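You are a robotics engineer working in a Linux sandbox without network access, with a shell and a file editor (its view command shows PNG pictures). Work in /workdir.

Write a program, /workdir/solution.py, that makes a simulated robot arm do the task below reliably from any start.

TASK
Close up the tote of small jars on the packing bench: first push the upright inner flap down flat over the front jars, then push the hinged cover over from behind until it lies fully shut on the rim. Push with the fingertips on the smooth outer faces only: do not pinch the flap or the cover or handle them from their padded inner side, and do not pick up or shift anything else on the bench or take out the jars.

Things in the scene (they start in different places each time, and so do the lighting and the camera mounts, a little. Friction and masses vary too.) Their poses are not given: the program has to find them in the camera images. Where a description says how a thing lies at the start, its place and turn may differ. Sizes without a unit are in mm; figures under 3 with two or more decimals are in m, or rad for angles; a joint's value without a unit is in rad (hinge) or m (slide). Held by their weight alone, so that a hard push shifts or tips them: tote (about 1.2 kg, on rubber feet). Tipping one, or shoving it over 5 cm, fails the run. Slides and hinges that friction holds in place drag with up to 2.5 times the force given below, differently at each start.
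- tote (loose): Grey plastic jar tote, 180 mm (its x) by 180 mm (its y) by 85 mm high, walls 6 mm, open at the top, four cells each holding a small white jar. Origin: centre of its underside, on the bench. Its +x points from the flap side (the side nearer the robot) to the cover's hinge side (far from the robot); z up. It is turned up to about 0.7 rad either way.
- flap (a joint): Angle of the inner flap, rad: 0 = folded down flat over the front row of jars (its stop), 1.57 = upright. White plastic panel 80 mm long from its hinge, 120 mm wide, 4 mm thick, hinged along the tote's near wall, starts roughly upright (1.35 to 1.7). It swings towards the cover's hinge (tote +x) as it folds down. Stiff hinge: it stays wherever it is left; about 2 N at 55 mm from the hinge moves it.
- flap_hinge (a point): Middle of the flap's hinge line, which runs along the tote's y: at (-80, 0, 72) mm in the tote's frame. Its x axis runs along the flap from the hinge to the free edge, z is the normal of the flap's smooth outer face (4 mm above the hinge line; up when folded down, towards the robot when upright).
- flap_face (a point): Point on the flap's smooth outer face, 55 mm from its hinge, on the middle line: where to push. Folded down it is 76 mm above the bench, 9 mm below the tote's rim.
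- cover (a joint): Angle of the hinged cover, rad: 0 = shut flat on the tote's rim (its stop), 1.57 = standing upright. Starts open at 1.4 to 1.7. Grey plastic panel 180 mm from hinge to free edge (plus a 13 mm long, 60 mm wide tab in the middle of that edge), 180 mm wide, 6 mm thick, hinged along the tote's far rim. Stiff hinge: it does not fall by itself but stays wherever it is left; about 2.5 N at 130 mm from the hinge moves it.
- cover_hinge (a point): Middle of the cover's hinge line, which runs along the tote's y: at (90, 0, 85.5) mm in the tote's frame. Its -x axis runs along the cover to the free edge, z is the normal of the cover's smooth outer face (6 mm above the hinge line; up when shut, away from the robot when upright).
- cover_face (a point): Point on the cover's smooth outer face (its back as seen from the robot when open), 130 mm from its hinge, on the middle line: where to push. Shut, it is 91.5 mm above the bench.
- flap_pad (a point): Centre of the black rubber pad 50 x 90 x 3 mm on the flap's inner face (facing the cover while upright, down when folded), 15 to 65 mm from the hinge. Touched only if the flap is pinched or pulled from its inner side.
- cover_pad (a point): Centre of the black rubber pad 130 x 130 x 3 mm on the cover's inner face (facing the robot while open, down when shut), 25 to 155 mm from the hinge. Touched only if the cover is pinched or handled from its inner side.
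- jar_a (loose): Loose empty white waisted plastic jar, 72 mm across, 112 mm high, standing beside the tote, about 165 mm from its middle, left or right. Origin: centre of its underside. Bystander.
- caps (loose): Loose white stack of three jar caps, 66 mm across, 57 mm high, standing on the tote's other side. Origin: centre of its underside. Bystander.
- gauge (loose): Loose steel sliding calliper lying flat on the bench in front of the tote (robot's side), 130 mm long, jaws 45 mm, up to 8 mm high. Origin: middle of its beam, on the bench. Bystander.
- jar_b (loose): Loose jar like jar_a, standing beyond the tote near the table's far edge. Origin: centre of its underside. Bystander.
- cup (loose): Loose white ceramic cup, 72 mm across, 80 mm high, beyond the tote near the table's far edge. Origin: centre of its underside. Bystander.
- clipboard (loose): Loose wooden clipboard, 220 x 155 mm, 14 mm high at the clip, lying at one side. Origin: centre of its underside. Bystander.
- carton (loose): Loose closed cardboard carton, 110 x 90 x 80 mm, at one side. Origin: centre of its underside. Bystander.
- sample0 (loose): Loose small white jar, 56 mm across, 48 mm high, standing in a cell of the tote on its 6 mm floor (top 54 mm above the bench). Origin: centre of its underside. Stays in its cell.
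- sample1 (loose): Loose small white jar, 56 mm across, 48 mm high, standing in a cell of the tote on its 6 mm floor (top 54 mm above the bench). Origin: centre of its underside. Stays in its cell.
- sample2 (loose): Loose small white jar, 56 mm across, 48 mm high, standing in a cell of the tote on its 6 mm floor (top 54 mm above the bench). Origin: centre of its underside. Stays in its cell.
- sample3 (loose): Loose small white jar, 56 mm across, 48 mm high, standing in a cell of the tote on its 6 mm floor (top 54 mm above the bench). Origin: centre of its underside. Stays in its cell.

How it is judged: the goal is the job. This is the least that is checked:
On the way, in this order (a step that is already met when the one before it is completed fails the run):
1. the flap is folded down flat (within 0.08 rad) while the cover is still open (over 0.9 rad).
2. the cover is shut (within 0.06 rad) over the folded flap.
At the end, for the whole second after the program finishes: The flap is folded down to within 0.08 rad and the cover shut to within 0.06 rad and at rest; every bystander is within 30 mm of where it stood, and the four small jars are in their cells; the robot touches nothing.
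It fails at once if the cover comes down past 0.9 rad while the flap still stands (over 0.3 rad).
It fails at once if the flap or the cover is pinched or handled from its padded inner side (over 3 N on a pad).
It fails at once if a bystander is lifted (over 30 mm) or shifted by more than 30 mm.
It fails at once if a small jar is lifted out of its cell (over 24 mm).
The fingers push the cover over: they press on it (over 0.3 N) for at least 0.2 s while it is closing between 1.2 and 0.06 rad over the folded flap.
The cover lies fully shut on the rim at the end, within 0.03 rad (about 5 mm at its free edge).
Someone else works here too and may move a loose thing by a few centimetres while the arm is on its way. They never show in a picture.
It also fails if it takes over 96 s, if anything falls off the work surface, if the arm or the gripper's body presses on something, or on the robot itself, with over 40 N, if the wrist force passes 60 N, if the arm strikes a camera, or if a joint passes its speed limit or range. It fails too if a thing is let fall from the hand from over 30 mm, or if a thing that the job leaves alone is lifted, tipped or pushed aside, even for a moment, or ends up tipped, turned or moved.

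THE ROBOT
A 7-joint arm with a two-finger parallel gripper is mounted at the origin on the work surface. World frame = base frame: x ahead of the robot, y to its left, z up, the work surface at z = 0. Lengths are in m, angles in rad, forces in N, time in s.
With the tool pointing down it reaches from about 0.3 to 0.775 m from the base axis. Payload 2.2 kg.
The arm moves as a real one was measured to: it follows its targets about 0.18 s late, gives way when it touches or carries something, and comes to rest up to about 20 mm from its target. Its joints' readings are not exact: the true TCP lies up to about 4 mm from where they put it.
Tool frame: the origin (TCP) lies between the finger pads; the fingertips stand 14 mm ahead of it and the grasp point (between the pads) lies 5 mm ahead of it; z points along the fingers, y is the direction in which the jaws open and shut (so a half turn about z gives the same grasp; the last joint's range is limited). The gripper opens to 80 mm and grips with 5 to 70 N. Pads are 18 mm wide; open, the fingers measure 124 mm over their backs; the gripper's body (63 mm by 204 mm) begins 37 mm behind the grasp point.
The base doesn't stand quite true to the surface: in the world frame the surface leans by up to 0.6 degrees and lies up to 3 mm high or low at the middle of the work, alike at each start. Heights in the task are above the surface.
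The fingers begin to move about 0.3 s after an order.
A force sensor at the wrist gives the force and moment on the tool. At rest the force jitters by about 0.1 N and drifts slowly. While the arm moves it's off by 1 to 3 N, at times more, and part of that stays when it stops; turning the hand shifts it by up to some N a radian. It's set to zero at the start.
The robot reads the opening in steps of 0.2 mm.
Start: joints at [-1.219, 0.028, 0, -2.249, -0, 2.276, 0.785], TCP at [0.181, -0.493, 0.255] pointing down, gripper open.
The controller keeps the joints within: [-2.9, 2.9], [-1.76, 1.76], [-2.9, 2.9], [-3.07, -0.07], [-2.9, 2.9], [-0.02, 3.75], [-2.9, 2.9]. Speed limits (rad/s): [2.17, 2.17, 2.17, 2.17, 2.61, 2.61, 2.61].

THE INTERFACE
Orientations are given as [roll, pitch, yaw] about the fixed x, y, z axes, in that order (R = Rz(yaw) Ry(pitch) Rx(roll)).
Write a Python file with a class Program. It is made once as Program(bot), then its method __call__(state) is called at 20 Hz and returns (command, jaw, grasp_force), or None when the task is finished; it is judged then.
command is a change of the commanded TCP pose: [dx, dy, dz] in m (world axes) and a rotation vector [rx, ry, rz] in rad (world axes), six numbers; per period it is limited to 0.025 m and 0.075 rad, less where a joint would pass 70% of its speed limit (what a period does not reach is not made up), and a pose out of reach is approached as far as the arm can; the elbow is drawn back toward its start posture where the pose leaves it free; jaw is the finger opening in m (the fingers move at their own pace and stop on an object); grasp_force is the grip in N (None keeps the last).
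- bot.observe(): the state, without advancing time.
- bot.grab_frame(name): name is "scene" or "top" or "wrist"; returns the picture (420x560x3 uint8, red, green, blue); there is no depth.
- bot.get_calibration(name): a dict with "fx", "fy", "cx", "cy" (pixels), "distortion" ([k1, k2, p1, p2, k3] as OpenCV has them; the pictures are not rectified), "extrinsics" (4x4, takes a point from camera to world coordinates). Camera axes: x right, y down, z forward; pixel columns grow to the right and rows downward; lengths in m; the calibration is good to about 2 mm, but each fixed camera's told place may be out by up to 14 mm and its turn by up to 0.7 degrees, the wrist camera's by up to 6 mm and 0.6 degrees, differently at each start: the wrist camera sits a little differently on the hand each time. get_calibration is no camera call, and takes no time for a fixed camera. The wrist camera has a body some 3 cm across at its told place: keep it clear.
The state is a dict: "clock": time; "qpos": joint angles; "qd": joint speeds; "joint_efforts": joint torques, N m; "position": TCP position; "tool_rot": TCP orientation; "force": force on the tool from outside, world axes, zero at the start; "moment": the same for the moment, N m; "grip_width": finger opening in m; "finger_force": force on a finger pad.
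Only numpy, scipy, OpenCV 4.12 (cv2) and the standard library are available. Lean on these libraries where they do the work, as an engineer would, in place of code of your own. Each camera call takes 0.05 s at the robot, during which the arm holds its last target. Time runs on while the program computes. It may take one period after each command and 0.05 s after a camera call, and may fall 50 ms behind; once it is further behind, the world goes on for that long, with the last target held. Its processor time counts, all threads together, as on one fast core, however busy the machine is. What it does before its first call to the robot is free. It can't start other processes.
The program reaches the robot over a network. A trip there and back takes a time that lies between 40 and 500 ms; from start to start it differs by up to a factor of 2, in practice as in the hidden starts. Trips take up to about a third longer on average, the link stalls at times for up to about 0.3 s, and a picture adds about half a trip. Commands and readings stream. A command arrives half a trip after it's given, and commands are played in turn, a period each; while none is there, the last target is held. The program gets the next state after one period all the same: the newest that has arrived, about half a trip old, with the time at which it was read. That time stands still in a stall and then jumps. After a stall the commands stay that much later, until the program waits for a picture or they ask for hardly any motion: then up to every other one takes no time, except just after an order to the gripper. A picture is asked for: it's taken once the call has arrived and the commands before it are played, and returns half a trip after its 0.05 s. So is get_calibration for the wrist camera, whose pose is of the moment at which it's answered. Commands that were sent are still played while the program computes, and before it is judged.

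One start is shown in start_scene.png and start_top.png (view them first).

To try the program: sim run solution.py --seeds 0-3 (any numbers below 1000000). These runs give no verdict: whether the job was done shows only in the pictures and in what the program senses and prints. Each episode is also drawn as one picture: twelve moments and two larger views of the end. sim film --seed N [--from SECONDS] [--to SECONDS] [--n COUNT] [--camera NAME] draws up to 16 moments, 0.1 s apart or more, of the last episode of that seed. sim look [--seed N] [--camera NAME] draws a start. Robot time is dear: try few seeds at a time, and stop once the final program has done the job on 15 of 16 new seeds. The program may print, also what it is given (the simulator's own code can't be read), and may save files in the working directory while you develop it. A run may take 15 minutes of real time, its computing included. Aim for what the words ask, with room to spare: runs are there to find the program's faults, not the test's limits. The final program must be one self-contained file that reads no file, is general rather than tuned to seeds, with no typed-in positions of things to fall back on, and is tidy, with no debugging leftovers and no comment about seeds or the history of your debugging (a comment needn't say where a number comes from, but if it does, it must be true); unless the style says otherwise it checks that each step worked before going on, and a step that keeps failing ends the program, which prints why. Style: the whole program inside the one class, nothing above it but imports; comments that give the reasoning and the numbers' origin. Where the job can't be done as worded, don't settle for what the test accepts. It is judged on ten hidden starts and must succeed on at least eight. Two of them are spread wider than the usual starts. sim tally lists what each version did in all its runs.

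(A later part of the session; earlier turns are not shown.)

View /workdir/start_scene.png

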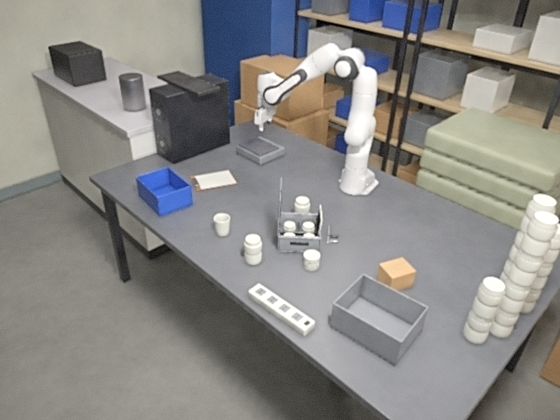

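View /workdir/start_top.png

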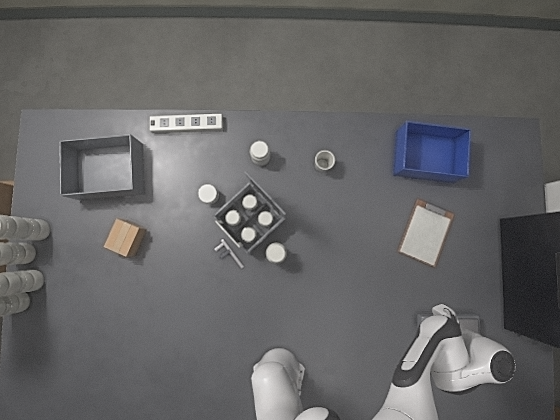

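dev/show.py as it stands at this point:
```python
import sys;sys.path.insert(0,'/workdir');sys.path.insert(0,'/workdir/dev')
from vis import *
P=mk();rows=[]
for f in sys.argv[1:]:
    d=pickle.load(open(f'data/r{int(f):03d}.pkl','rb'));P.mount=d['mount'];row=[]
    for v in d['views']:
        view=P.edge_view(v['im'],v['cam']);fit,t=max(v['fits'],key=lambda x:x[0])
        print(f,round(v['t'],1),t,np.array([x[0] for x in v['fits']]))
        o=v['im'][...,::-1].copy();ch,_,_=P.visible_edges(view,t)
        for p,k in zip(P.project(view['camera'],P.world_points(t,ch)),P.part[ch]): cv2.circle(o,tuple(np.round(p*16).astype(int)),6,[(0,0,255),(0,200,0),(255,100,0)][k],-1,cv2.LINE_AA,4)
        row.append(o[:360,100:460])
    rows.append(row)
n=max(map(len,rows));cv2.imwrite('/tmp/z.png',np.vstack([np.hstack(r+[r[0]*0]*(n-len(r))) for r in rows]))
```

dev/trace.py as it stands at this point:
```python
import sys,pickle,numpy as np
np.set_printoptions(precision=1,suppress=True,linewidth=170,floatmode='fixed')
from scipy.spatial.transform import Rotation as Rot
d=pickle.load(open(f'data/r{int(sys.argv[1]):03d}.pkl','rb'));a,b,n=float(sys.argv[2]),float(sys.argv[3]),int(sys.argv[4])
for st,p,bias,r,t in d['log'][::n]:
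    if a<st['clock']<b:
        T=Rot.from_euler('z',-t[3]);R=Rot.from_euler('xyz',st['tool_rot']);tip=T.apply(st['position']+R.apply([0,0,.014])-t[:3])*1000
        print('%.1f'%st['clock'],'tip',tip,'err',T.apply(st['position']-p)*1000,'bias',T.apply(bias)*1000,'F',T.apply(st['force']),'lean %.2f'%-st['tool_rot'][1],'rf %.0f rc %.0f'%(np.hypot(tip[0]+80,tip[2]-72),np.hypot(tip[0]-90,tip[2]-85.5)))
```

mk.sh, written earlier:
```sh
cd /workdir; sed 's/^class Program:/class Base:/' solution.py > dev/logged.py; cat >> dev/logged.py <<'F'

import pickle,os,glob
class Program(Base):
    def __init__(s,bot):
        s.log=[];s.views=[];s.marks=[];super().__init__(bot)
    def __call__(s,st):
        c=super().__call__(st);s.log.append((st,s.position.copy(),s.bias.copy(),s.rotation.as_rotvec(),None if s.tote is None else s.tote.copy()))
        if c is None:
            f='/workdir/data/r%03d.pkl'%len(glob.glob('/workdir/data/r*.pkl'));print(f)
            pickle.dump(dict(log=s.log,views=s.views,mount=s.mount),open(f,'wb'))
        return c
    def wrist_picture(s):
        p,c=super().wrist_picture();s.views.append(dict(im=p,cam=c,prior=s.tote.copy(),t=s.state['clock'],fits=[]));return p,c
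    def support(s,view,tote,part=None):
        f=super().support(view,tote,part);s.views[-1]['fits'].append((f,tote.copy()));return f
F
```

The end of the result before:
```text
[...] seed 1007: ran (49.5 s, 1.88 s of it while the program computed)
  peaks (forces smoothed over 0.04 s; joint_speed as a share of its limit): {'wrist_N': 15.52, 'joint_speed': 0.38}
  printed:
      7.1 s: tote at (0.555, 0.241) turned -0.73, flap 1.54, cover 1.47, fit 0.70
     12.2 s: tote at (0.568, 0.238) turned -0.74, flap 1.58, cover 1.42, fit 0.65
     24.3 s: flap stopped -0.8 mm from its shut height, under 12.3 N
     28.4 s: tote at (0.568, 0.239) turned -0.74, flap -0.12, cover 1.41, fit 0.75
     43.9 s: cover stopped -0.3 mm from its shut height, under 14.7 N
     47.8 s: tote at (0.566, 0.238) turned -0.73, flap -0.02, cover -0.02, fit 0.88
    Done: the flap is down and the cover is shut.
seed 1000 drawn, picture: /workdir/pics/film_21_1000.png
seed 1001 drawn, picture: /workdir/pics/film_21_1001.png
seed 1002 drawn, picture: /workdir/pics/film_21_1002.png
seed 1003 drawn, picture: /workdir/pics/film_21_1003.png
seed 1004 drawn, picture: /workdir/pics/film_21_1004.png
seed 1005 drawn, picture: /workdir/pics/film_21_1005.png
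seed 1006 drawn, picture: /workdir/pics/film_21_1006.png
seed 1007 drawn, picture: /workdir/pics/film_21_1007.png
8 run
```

```bash
cd /workdir; sh dev/mk.sh; cp dev/logged.py dev/short.py; cat >> dev/short.py <<'E'
    def job(s):
        try:
            yield from s.find_tote();yield from s.line_up(s.FLAP_PANEL);yield from s.push(s.FLAP_PANEL);yield from s.look_from_above()
        except s.Failure as f: print(f)
    def wrist_picture(s):
        if len(s.views)==2 and s.views[0]['fits'][1][0]<.55 and abs(s.tote[3]-.26)<.1: raise s.Failure('enough')
        return super().wrist_picture()
E
for s in 1003 1000 1005 1006; do sim run dev/short.py --seeds $s | grep -v drawn; done; python3 dev/show.py 9 10 11 12
```

View /tmp/z.png

```text
seed 1003: stopped at 5.69 s: the program stopped with an error, or used up its computing time (5.69 s)
  peaks (forces smoothed over 0.04 s; joint_speed as a share of its limit): {'wrist_N': 1.96, 'joint_speed': 0.22}
  printed:
    Traceback (most recent call last):
      File "/workdir/dev/short.py", line 559, in __call__
        c=super().__call__(st);s.log.append((st,s.position.copy(),s.bias.copy(),s.rotation.as_rotvec(),None if s.tote is None else s.tote.copy()))
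      File "/workdir/dev/short.py", line 101, in __call__
        command = next(self.steps, None)
      File "/workdir/dev/short.py", line 570, in job
        yield from s.find_tote();yield from s.line_up(s.FLAP_PANEL);yield from s.push(s.FLAP_PANEL);yield from s.look_from_above()
        ^^^^^^^^^^^^^^^^^^^^^^^^
      File "/workdir/dev/short.py", line 134, in find_tote
        fits = [self.support(view, tote, self.COVER_PANEL.part) for tote in turns]
                ~~~~~~~~~~~~^^^^^^^^^^^^^^^^^^^^^^^^^^^^^^^^^^^
      File "/workdir/dev/short.py", line 567, in support
        f=super().support(view,tote,part);s.views[-1]['fits'].append((f,tote.copy()));return f
                                          ~~~~~~~^^^^
    IndexError: list index out of range
1 run
seed 1000: stopped at 6.21 s: the program stopped with an error, or used up its computing time (6.21 s)
  peaks (forces smoothed over 0.04 s; joint_speed as a share of its limit): {'wrist_N': 1.85, 'joint_speed': 0.24}
  printed:
    Traceback (most recent call last):
      File "/workdir/dev/short.py", line 559, in __call__
        c=super().__call__(st);s.log.append((st,s.position.copy(),s.bias.copy(),s.rotation.as_rotvec(),None if s.tote is None else s.tote.copy()))
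      File "/workdir/dev/short.py", line 101, in __call__
        command = next(self.steps, None)
      File "/workdir/dev/short.py", line 570, in job
        yield from s.find_tote();yield from s.line_up(s.FLAP_PANEL);yield from s.push(s.FLAP_PANEL);yield from s.look_from_above()
        ^^^^^^^^^^^^^^^^^^^^^^^^
      File "/workdir/dev/short.py", line 134, in find_tote
        fits = [self.support(view, tote, self.COVER_PANEL.part) for tote in turns]
                ~~~~~~~~~~~~^^^^^^^^^^^^^^^^^^^^^^^^^^^^^^^^^^^
      File "/workdir/dev/short.py", line 567, in support
        f=super().support(view,tote,part);s.views[-1]['fits'].append((f,tote.copy()));return f
                                          ~~~~~~~^^^^
    IndexError: list index out of range
1 run
seed 1005: stopped at 6.47 s: the program stopped with an error, or used up its computing time (6.47 s)
  peaks (forces smoothed over 0.04 s; joint_speed as a share of its limit): {'wrist_N': 1.92, 'joint_speed': 0.22}
  printed:
    Traceback (most recent call last):
      File "/workdir/dev/short.py", line 559, in __call__
        c=super().__call__(st);s.log.append((st,s.position.copy(),s.bias.copy(),s.rotation.as_rotvec(),None if s.tote is None else s.tote.copy()))
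      File "/workdir/dev/short.py", line 101, in __call__
        command = next(self.steps, None)
      File "/workdir/dev/short.py", line 570, in job
        yield from s.find_tote();yield from s.line_up(s.FLAP_PANEL);yield from s.push(s.FLAP_PANEL);yield from s.look_from_above()
        ^^^^^^^^^^^^^^^^^^^^^^^^
      File "/workdir/dev/short.py", line 134, in find_tote
        fits = [self.support(view, tote, self.COVER_PANEL.part) for tote in turns]
                ~~~~~~~~~~~~^^^^^^^^^^^^^^^^^^^^^^^^^^^^^^^^^^^
      File "/workdir/dev/short.py", line 567, in support
        f=super().support(view,tote,part);s.views[-1]['fits'].append((f,tote.copy()));return f
                                          ~~~~~~~^^^^
    IndexError: list index out of range
1 run
seed 1006: stopped at 6.61 s: the program stopped with an error, or used up its computing time (6.61 s, 0.05 s of it while the program computed)
  peaks (forces smoothed over 0.04 s; joint_speed as a share of its limit): {'wrist_N': 1.77, 'joint_speed': 0.21}
  printed:
    Traceback (most recent call last):
      File "/workdir/dev/short.py", line 559, in __call__
        c=super().__call__(st);s.log.append((st,s.position.copy(),s.bias.copy(),s.rotation.as_rotvec(),None if s.tote is None else s.tote.copy()))
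      File "/workdir/dev/short.py", line 101, in __call__
        command = next(self.steps, None)
      File "/workdir/dev/short.py", line 570, in job
        yield from s.find_tote();yield from s.line_up(s.FLAP_PANEL);yield from s.push(s.FLAP_PANEL);yield from s.look_from_above()
        ^^^^^^^^^^^^^^^^^^^^^^^^
      File "/workdir/dev/short.py", line 134, in find_tote
        fits = [self.support(view, tote, self.COVER_PANEL.part) for tote in turns]
                ~~~~~~~~~~~~^^^^^^^^^^^^^^^^^^^^^^^^^^^^^^^^^^^
      File "/workdir/dev/short.py", line 567, in support
        f=super().support(view,tote,part);s.views[-1]['fits'].append((f,tote.copy()));return f
                                          ~~~~~~~^^^^
    IndexError: list index out of range
1 run
Traceback (most recent call last):
  File "/workdir/dev/show.py", line 5, in <module>
    d=pickle.load(open(f'data/r{int(f):03d}.pkl','rb'));P.mount=d['mount'];row=[]
                  ~~~~^^^^^^^^^^^^^^^^^^^^^^^^^^^^^^^^
FileNotFoundError: [Errno 2] No such file or directory: 'data/r009.pkl'
```

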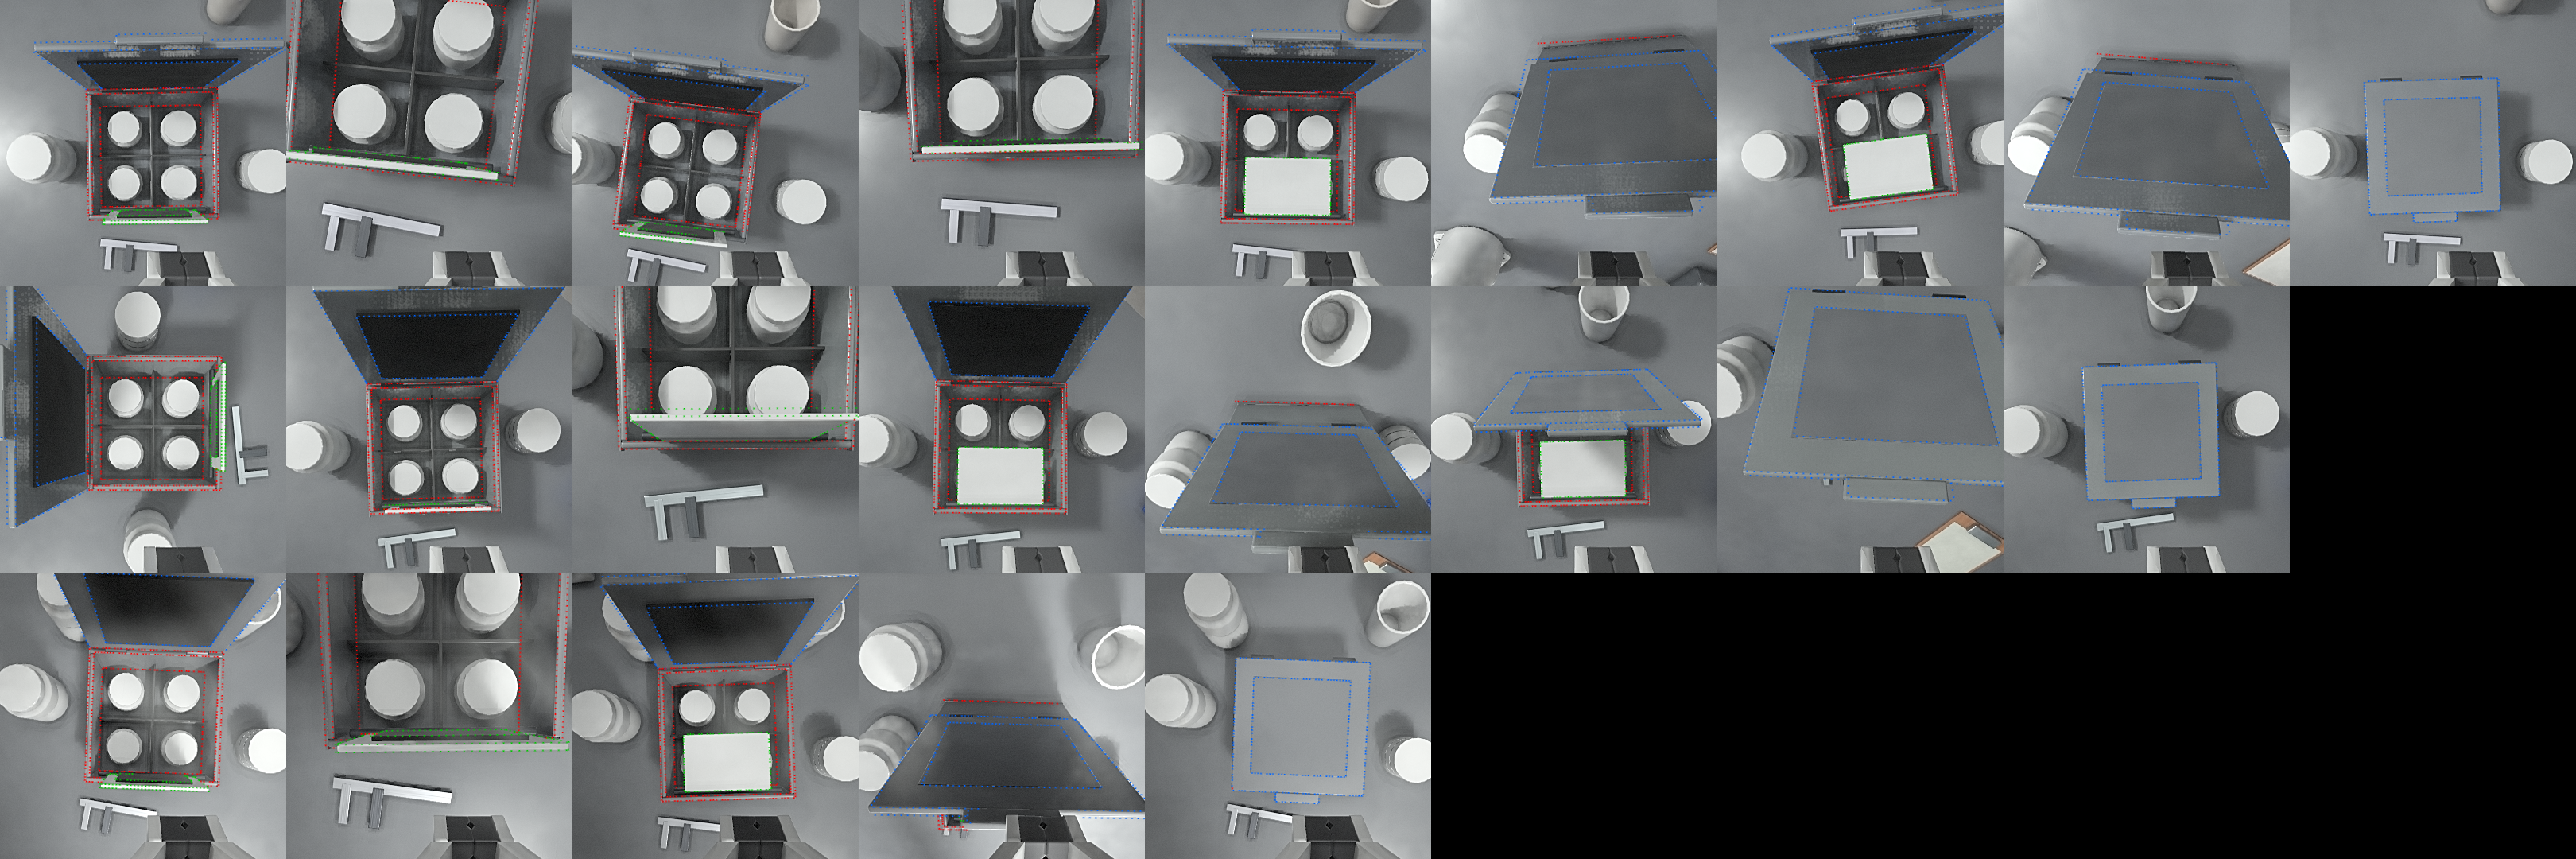

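```bash
cd /workdir; cp dev/logged.py dev/short.py; cat >> dev/short.py <<'E'
    def job(s):
        try:
            yield from s.find_tote();yield from s.line_up(s.FLAP_PANEL);yield from s.push(s.FLAP_PANEL);yield from s.look_from_above()
        except s.Failure as f: print(f)
    def report(s,fit):
        super().report(fit)
        if len(s.views)==2 and max(x[0] for x in s.views[0]['fits'])<.6: raise s.Failure('enough')
E
sim run dev/short.py --seeds 1003 | grep -v drawn; test -f data/r009.pkl && for s in 1000 1005 1006; do sim run dev/short.py --seeds $s | grep -v drawn; done; python3 dev/show.py 9 10 11 12
```

View /tmp/z.png

```text
seed 1003: ran (12.13 s, 0.78 s of it while the program computed)
  peaks (forces smoothed over 0.04 s; joint_speed as a share of its limit): {'wrist_N': 1.98, 'joint_speed': 0.36}
  printed:
      5.6 s: tote at (0.563, -0.131) turned -1.31, flap 1.48, cover 1.24, fit 0.54
     10.4 s: tote at (0.569, -0.132) turned 0.26, flap 1.75, cover 1.66, fit 0.86
    enough
    /workdir/data/r009.pkl
1 run
seed 1000: ran (22.61 s, 1.01 s of it while the program computed)
  peaks (forces smoothed over 0.04 s; joint_speed as a share of its limit): {'wrist_N': 16.9, 'joint_speed': 0.29}
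  printed:
      6.1 s: tote at (0.498, 0.129) turned -0.52, flap 1.52, cover 1.55, fit 0.86
     17.0 s: flap stopped -2.4 mm from its shut height, under 12.6 N
     20.8 s: tote at (0.500, 0.129) turned -0.52, flap 0.27, cover 1.54, fit 0.83
    /workdir/data/r010.pkl
1 run
seed 1005: ran (24.03 s, 1.02 s of it while the program computed)
  peaks (forces smoothed over 0.04 s; joint_speed as a share of its limit): {'wrist_N': 18.01, 'joint_speed': 0.3}
  printed:
      6.3 s: tote at (0.555, 0.168) turned 0.38, flap 1.59, cover 1.53, fit 0.83
     18.4 s: flap stopped -1.4 mm from its shut height, under 15.5 N
     22.2 s: tote at (0.558, 0.171) turned 0.38, flap -0.12, cover 1.51, fit 0.83
    /workdir/data/r011.pkl
1 run
seed 1006: ran (29.51 s, 1.38 s of it while the program computed)
  peaks (forces smoothed over 0.04 s; joint_speed as a share of its limit): {'wrist_N': 17.08, 'joint_speed': 0.35}
  printed:
      6.5 s: tote at (0.569, -0.068) turned -0.87, flap 1.63, cover 1.58, fit 0.71
     11.7 s: tote at (0.579, -0.074) turned -0.88, flap 1.67, cover 1.56, fit 0.79
     23.7 s: flap stopped -1.2 mm from its shut height, under 14.3 N
     27.6 s: tote at (0.587, -0.080) turned -0.88, flap 0.23, cover 1.56, fit 0.79
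    /workdir/data/r012.pkl
1 run
9 5.6 [ 0.563 -0.131 -0.009 -1.314  1.482  1.236] [0.538 0.425 0.538]
9 10.4 [ 0.569 -0.132  0.002  0.264  1.745  1.656] [0.388 0.86  0.481]
10 6.1 [ 0.498  0.129  0.005 -0.521  1.516  1.546] [0.441 0.864 0.336]
10 8.9 [ 0.494  0.133  0.005 -0.512  1.516  1.546] [0.838]
10 20.8 [ 0.5    0.129  0.005 -0.522  0.271  1.539] [0.828]
11 6.3 [0.555 0.168 0.007 0.378 1.588 1.526] [0.479 0.826 0.388]
11 9.1 [0.554 0.171 0.006 0.381 1.588 1.526] [0.819]
11 22.2 [ 0.558  0.171  0.006  0.375 -0.117  1.509] [0.83]
12 6.5 [ 0.569 -0.068 -0.003 -0.869  1.634  1.579] [0.713 0.385 0.423]
12 11.7 [ 0.579 -0.074  0.    -0.88   1.669  1.561] [0.794 0.403 0.426]
12 14.8 [ 0.577 -0.074 -0.    -0.861  1.669  1.561] [0.764]
12 27.6 [ 0.587 -0.08   0.001 -0.885  0.228  1.557] [0.786]
```

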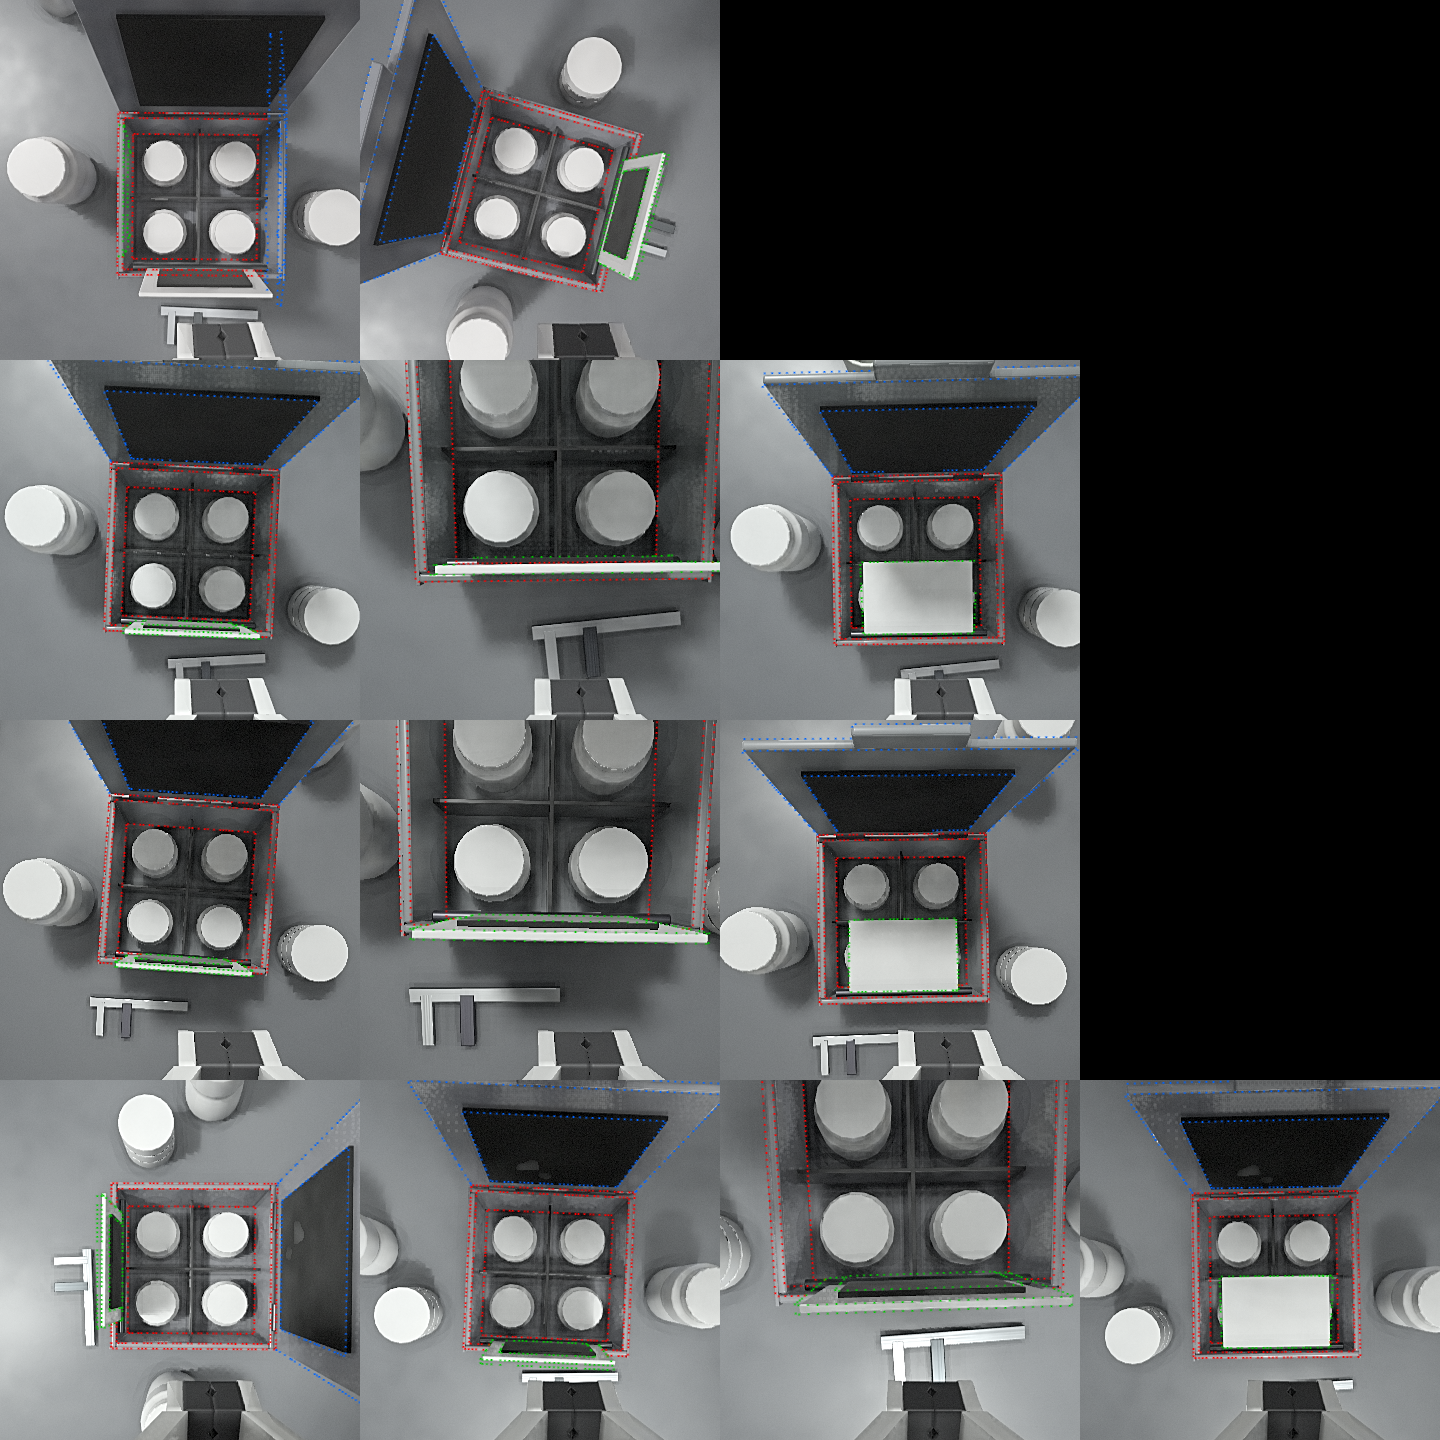

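```bash
cd /workdir; python3 dev/trace.py 12 17.5 25 3; python3 dev/trace.py 8 13 19 4
```

```text
17.6 tip [-122.6   -5.1  121.7] err [-14.8  -5.1  -2.7] bias [0.5 0.7 0.1] F [0.4 0.6 1.2] lean 0.30 rf 65 rc 216
17.8 tip [-122.0   -5.2  121.9] err [-21.7  -5.2  -3.8] bias [0.7 0.9 0.2] F [0.5 0.4 0.9] lean 0.30 rf 65 rc 215
17.9 tip [-121.0   -5.3  122.2] err [-27.7  -5.3  -5.9] bias [0.8 1.0 0.2] F [0.5 0.7 0.8] lean 0.30 rf 65 rc 214
18.0 tip [-116.6   -5.3  123.3] err [-30.7  -5.3  -6.3] bias [0.8 1.2 0.2] F [0.2 0.9 1.1] lean 0.31 rf 63 rc 210
18.2 tip [-110.0   -5.1  124.5] err [-31.7  -5.1  -5.5] bias [0.8 1.3 0.2] F [-0.1  1.0  0.6] lean 0.31 rf 60 rc 204
18.4 tip [-103.7   -4.7  125.4] err [-32.8  -4.7  -4.0] bias [0.8 1.4 0.2] F [-3.2 -0.2  1.6] lean 0.31 rf 58 rc 198
18.5 tip [-101.0   -4.7  125.7] err [-37.4  -4.7  -2.0] bias [0.8 1.5 0.2] F [-3.9  0.8  0.1] lean 0.31 rf 58 rc 195
18.6 tip [-98.1  -4.6 125.8] err [-41.5  -4.6   0.7] bias [0.8 1.5 0.2] F [-4.0  0.8  0.2] lean 0.31 rf 57 rc 192
18.8 tip [-91.7  -4.3 125.4] err [-41.8  -4.3   3.8] bias [0.8 1.6 0.2] F [-3.9  0.3 -0.7] lean 0.32 rf 55 rc 186
19.0 tip [-82.3  -3.9 123.4] err [-38.5  -3.9   6.1] bias [0.7 1.8 0.5] F [-3.8  0.6 -0.4] lean 0.32 rf 51 rc 176
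19.1 tip [-75.8  -3.6 121.6] err [-37.4  -3.6   9.5] bias [0.7 2.0 0.9] F [-4.0  0.3  0.3] lean 0.32 rf 50 rc 170
19.2 tip [-69.5  -3.3 120.0] err [-35.9  -3.3  13.6] bias [0.8 2.2 1.5] F [-3.5  0.6  0.5] lean 0.33 rf 49 rc 163
19.4 tip [-62.4  -2.9 116.9] err [-32.9  -2.9  16.9] bias [1.0 2.4 2.0] F [-4.0  0.5  0.8] lean 0.33 rf 48 rc 156
19.6 tip [-56.7  -2.6 112.7] err [-30.4  -2.6  19.5] bias [1.3 2.6 2.7] F [-4.1 -0.0  1.1] lean 0.33 rf 47 rc 149
19.7 tip [-53.4  -2.5 109.6] err [-29.0  -2.5  22.0] bias [1.8 2.8 3.4] F [-4.0  0.0  1.7] lean 0.33 rf 46 rc 145
19.9 tip [-47.4  -2.2 103.6] err [-24.0  -2.2  19.7] bias [2.5 3.0 4.0] F [-4.3 -0.5  2.0] lean 0.34 rf 45 rc 139
20.0 tip [-42.5  -1.9  99.3] err [-19.5  -1.9  16.8] bias [3.1 3.1 4.6] F [-3.9  0.2  2.7] lean 0.35 rf 46 rc 133
20.1 tip [-38.5  -1.6  95.9] err [-15.6  -1.6  14.7] bias [3.1 3.1 4.6] F [-3.7  0.6  2.6] lean 0.35 rf 48 rc 129
20.3 tip [-34.5  -1.2  90.5] err [-11.6  -1.2  10.7] bias [3.1 3.1 4.6] F [-4.0 -0.6  3.8] lean 0.36 rf 49 rc 125
20.4 tip [-33.2  -1.0  88.4] err [-10.4  -1.0   9.9] bias [3.1 3.1 4.6] F [-3.7 -0.4  3.8] lean 0.36 rf 50 rc 123
20.6 tip [-31.7  -0.7  87.7] err [-9.0 -0.7 10.5] bias [3.1 3.1 4.6] F [-3.5 -0.2  4.1] lean 0.37 rf 51 rc 122
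20.8 tip [-31.3  -0.6  87.1] err [-8.6 -0.7 11.2] bias [3.1 3.1 4.6] F [-3.4 -0.1  4.2] lean 0.37 rf 51 rc 121
20.9 tip [-31.1  -0.6  86.1] err [-8.4 -0.7 11.6] bias [3.1 3.1 4.6] F [-3.4  0.1  4.2] lean 0.37 rf 51 rc 121
21.1 tip [-30.9  -0.6  85.1] err [-8.2 -0.7 11.9] bias [3.1 3.1 4.6] F [-3.6 -0.1  4.1] lean 0.37 rf 51 rc 121
21.2 tip [-30.7  -0.6  84.1] err [-8.0 -0.6 12.2] bias [3.1 3.1 4.6] F [-3.8 -0.2  4.0] lean 0.37 rf 51 rc 121
21.4 tip [-30.4  -0.6  82.7] err [-7.8 -0.6 12.2] bias [3.1 3.1 4.6] F [-3.6  0.3  4.4] lean 0.37 rf 51 rc 120
21.5 tip [-30.3  -0.5  81.6] err [-7.6 -0.6 12.5] bias [3.1 3.1 4.6] F [-3.6  0.0  4.4] lean 0.37 rf 51 rc 120
21.6 tip [-30.1  -0.5  80.7] err [-7.5 -0.6 12.9] bias [3.1 3.1 4.6] F [-3.5  0.0  4.5] lean 0.38 rf 51 rc 120
21.8 tip [-29.6  -0.5  79.4] err [-7.0 -0.5 12.9] bias [3.1 3.1 4.6] F [-3.3  0.4  4.4] lean 0.38 rf 51 rc 120
22.0 tip [-29.5  -0.3  78.7] err [-6.9 -0.4 13.6] bias [3.1 3.1 4.6] F [-4.9 -0.7  6.6] lean 0.38 rf 51 rc 120
22.1 tip [-29.4  -0.3  78.7] err [-6.9 -0.4 14.9] bias [3.1 3.1 4.6] F [-5.2 -1.4  7.3] lean 0.38 rf 51 rc 120
22.3 tip [-29.4  -0.2  78.6] err [-6.8 -0.3 16.2] bias [3.1 3.1 4.6] F [-5.9 -2.0  8.5] lean 0.38 rf 51 rc 120
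22.4 tip [-29.3  -0.2  78.5] err [-6.8 -0.2 17.4] bias [3.1 3.1 4.6] F [-6.8 -3.1  9.6] lean 0.38 rf 51 rc 120
22.6 tip [-29.3  -0.1  78.4] err [-6.8 -0.2 18.7] bias [3.1 3.1 4.6] F [-6.5 -3.1 10.5] lean 0.38 rf 51 rc 120
22.7 tip [-28.8   0.2  78.4] err [-6.3  0.1 20.0] bias [3.1 3.1 4.6] F [-6.8 -3.3 11.6] lean 0.38 rf 52 rc 119
22.7 tip [-28.8   0.2  78.4] err [-6.3  0.1 21.3] bias [3.1 3.1 4.6] F [-6.8 -3.6 11.6] lean 0.38 rf 52 rc 119
23.5 tip [-27.6   1.0  78.1] err [-5.1  1.0 21.5] bias [3.1 3.1 4.6] F [-7.3 -4.7 15.4] lean 0.39 rf 53 rc 118
23.6 tip [-27.4   1.2  78.1] err [-4.9  1.1 21.5] bias [3.1 3.1 4.6] F [-7.3 -5.0 15.5] lean 0.39 rf 53 rc 118
23.8 tip [-27.3   1.2  78.1] err [-4.9  1.1 19.5] bias [3.1 3.1 4.6] F [-7.5 -4.9 15.6] lean 0.39 rf 53 rc 118
23.9 tip [-27.2   1.3  78.1] err [-4.8  1.2 14.5] bias [3.1 3.1 4.6] F [-7.4 -5.0 15.4] lean 0.39 rf 53 rc 117
24.1 tip [-27.1   1.4  78.1] err [-4.6  1.3  6.5] bias [3.1 3.1 4.6] F [-7.3 -5.1 15.3] lean 0.39 rf 53 rc 117
24.2 tip [-27.0   1.4  78.2] err [-4.6  1.3 -3.4] bias [3.1 3.1 4.6] F [-7.2 -5.0 14.7] lean 0.39 rf 53 rc 117
24.4 tip [-26.8   1.6  78.4] err [ -4.4   1.5 -11.2] bias [3.1 3.1 4.6] F [-6.4 -4.2 11.0] lean 0.39 rf 54 rc 117
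24.6 tip [-26.6   1.8  78.6] err [ -4.1   1.7 -16.0] bias [3.1 3.1 4.6] F [-5.5 -3.8  8.8] lean 0.38 rf 54 rc 117
24.7 tip [-26.3   2.0  79.0] err [ -3.7   1.9 -17.6] bias [3.1 3.1 4.6] F [-2.4 -1.1  4.1] lean 0.38 rf 54 rc 116
24.9 tip [-23.7   2.9  81.4] err [ -0.1   2.8 -21.7] bias [3.1 3.1 4.6] F [0.7 0.5 1.7] lean 0.38 rf 57 rc 114
13.1 tip [-80.8   0.3 123.6] err [-37.2   0.3  11.5] bias [ 1.3  0.2 -0.3] F [-4.2 -1.2 -0.6] lean 0.33 rf 52 rc 175
13.3 tip [-73.8   0.5 121.8] err [-37.3   0.5  16.7] bias [ 1.3  0.2 -0.3] F [-4.4 -1.1 -0.5] lean 0.33 rf 50 rc 168
13.5 tip [-66.8   0.7 118.9] err [-36.0   0.8  22.0] bias [ 1.3  0.2 -0.3] F [-4.4 -0.8 -0.2] lean 0.34 rf 49 rc 160
13.7 tip [-59.1   0.9 114.5] err [-32.8   1.0  26.5] bias [ 1.4  0.2 -0.0] F [-3.6 -0.9 -0.1] lean 0.34 rf 47 rc 152
13.9 tip [-52.5   1.2 109.3] err [-28.5   1.3  28.4] bias [1.6 0.1 0.3] F [-3.6 -0.7 -0.1] lean 0.34 rf 46 rc 144
14.1 tip [-45.2   1.6 101.4] err [-22.2   1.6  23.9] bias [ 2.1 -0.0  0.8] F [-4.8 -0.4  0.5] lean 0.35 rf 46 rc 136
14.3 tip [-39.7   1.9  92.9] err [-16.8   1.9  16.9] bias [ 2.2 -0.1  0.9] F [-4.8 -0.7  1.0] lean 0.36 rf 45 rc 130
14.4 tip [-36.7   2.0  87.0] err [-13.9   2.1  12.8] bias [ 2.2 -0.1  0.9] F [-4.7 -0.4  1.9] lean 0.36 rf 46 rc 127
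14.7 tip [-33.9   2.1  81.0] err [-11.2   2.1   8.5] bias [ 2.2 -0.1  0.9] F [-4.7 -0.6  2.0] lean 0.37 rf 47 rc 124
14.9 tip [-32.3   1.9  80.2] err [-9.7  2.0  9.5] bias [ 2.2 -0.1  0.9] F [-4.7 -0.4  1.8] lean 0.37 rf 48 rc 122
15.1 tip [-32.0   1.9  79.0] err [-9.3  2.0 10.2] bias [ 2.2 -0.1  0.9] F [-4.7 -0.6  2.3] lean 0.37 rf 49 rc 122
15.3 tip [-31.7   2.0  77.6] err [-9.0  2.0 10.5] bias [ 2.2 -0.1  0.9] F [-4.4 -0.5  2.3] lean 0.37 rf 49 rc 122
15.4 tip [-31.5   2.0  76.4] err [-8.8  2.0 11.2] bias [ 2.2 -0.1  0.9] F [-4.2 -0.2  2.0] lean 0.37 rf 49 rc 122
15.7 tip [-31.2   2.0  74.4] err [-8.6  2.0 10.9] bias [ 2.2 -0.1  0.9] F [-4.2 -0.5  1.9] lean 0.37 rf 49 rc 122
15.9 tip [-31.1   2.0  73.9] err [-8.4  2.1 12.3] bias [ 2.2 -0.1  0.9] F [-6.0 -0.6  3.8] lean 0.37 rf 49 rc 122
16.1 tip [-31.0   2.1  73.8] err [-8.4  2.1 13.9] bias [ 2.2 -0.1  0.9] F [-6.4 -0.7  4.9] lean 0.37 rf 49 rc 122
16.2 tip [-31.0   2.1  73.7] err [-8.3  2.1 15.6] bias [ 2.2 -0.1  0.9] F [-7.6 -0.8  6.1] lean 0.37 rf 49 rc 122
16.5 tip [-30.9   2.1  73.6] err [-8.3  2.1 17.3] bias [ 2.2 -0.1  0.9] F [-8.9 -1.0  7.7] lean 0.37 rf 49 rc 121
16.6 tip [-30.9   2.1  73.5] err [-8.2  2.1 19.0] bias [ 2.2 -0.1  0.9] F [-9.9 -1.2  8.7] lean 0.37 rf 49 rc 121
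17.3 tip [-30.8   2.1  73.2] err [-8.1  2.1 19.6] bias [ 2.2 -0.1  0.9] F [-13.1  -1.6  13.3] lean 0.38 rf 49 rc 121
17.5 tip [-30.8   2.1  73.2] err [-8.2  2.1 19.6] bias [ 2.2 -0.1  0.9] F [-13.0  -1.7  13.5] lean 0.38 rf 49 rc 121
17.7 tip [-30.8   2.1  73.2] err [-8.2  2.1 16.2] bias [ 2.2 -0.1  0.9] F [-13.0  -1.7  13.4] lean 0.38 rf 49 rc 121
17.9 tip [-30.7   2.1  73.2] err [-8.1  2.1  7.6] bias [ 2.2 -0.1  0.9] F [-13.0  -1.7  13.4] lean 0.38 rf 49 rc 121
18.1 tip [-30.7   2.1  73.2] err [-8.1  2.1 -5.4] bias [ 2.2 -0.1  0.9] F [-13.3  -1.7  13.1] lean 0.38 rf 49 rc 121
18.3 tip [-30.7   2.1  73.3] err [ -8.1   2.1 -15.3] bias [ 2.2 -0.1  0.9] F [-13.2  -1.6  12.1] lean 0.38 rf 49 rc 121
18.5 tip [-30.1   2.1  74.2] err [ -7.5   2.1 -19.1] bias [ 2.2 -0.1  0.9] F [-4.3 -0.4  1.8] lean 0.38 rf 50 rc 121
18.7 tip [-24.7   1.5  78.3] err [ -1.3   1.5 -21.8] bias [ 2.2 -0.1  0.9] F [-0.8 -0.8 -0.8] lean 0.39 rf 56 rc 115
18.9 tip [-21.5   1.2  83.1] err [  5.6   1.2 -40.7] bias [ 2.2 -0.1  0.9] F [-1.2 -1.1 -0.7] lean 0.40 rf 60 rc 112
```

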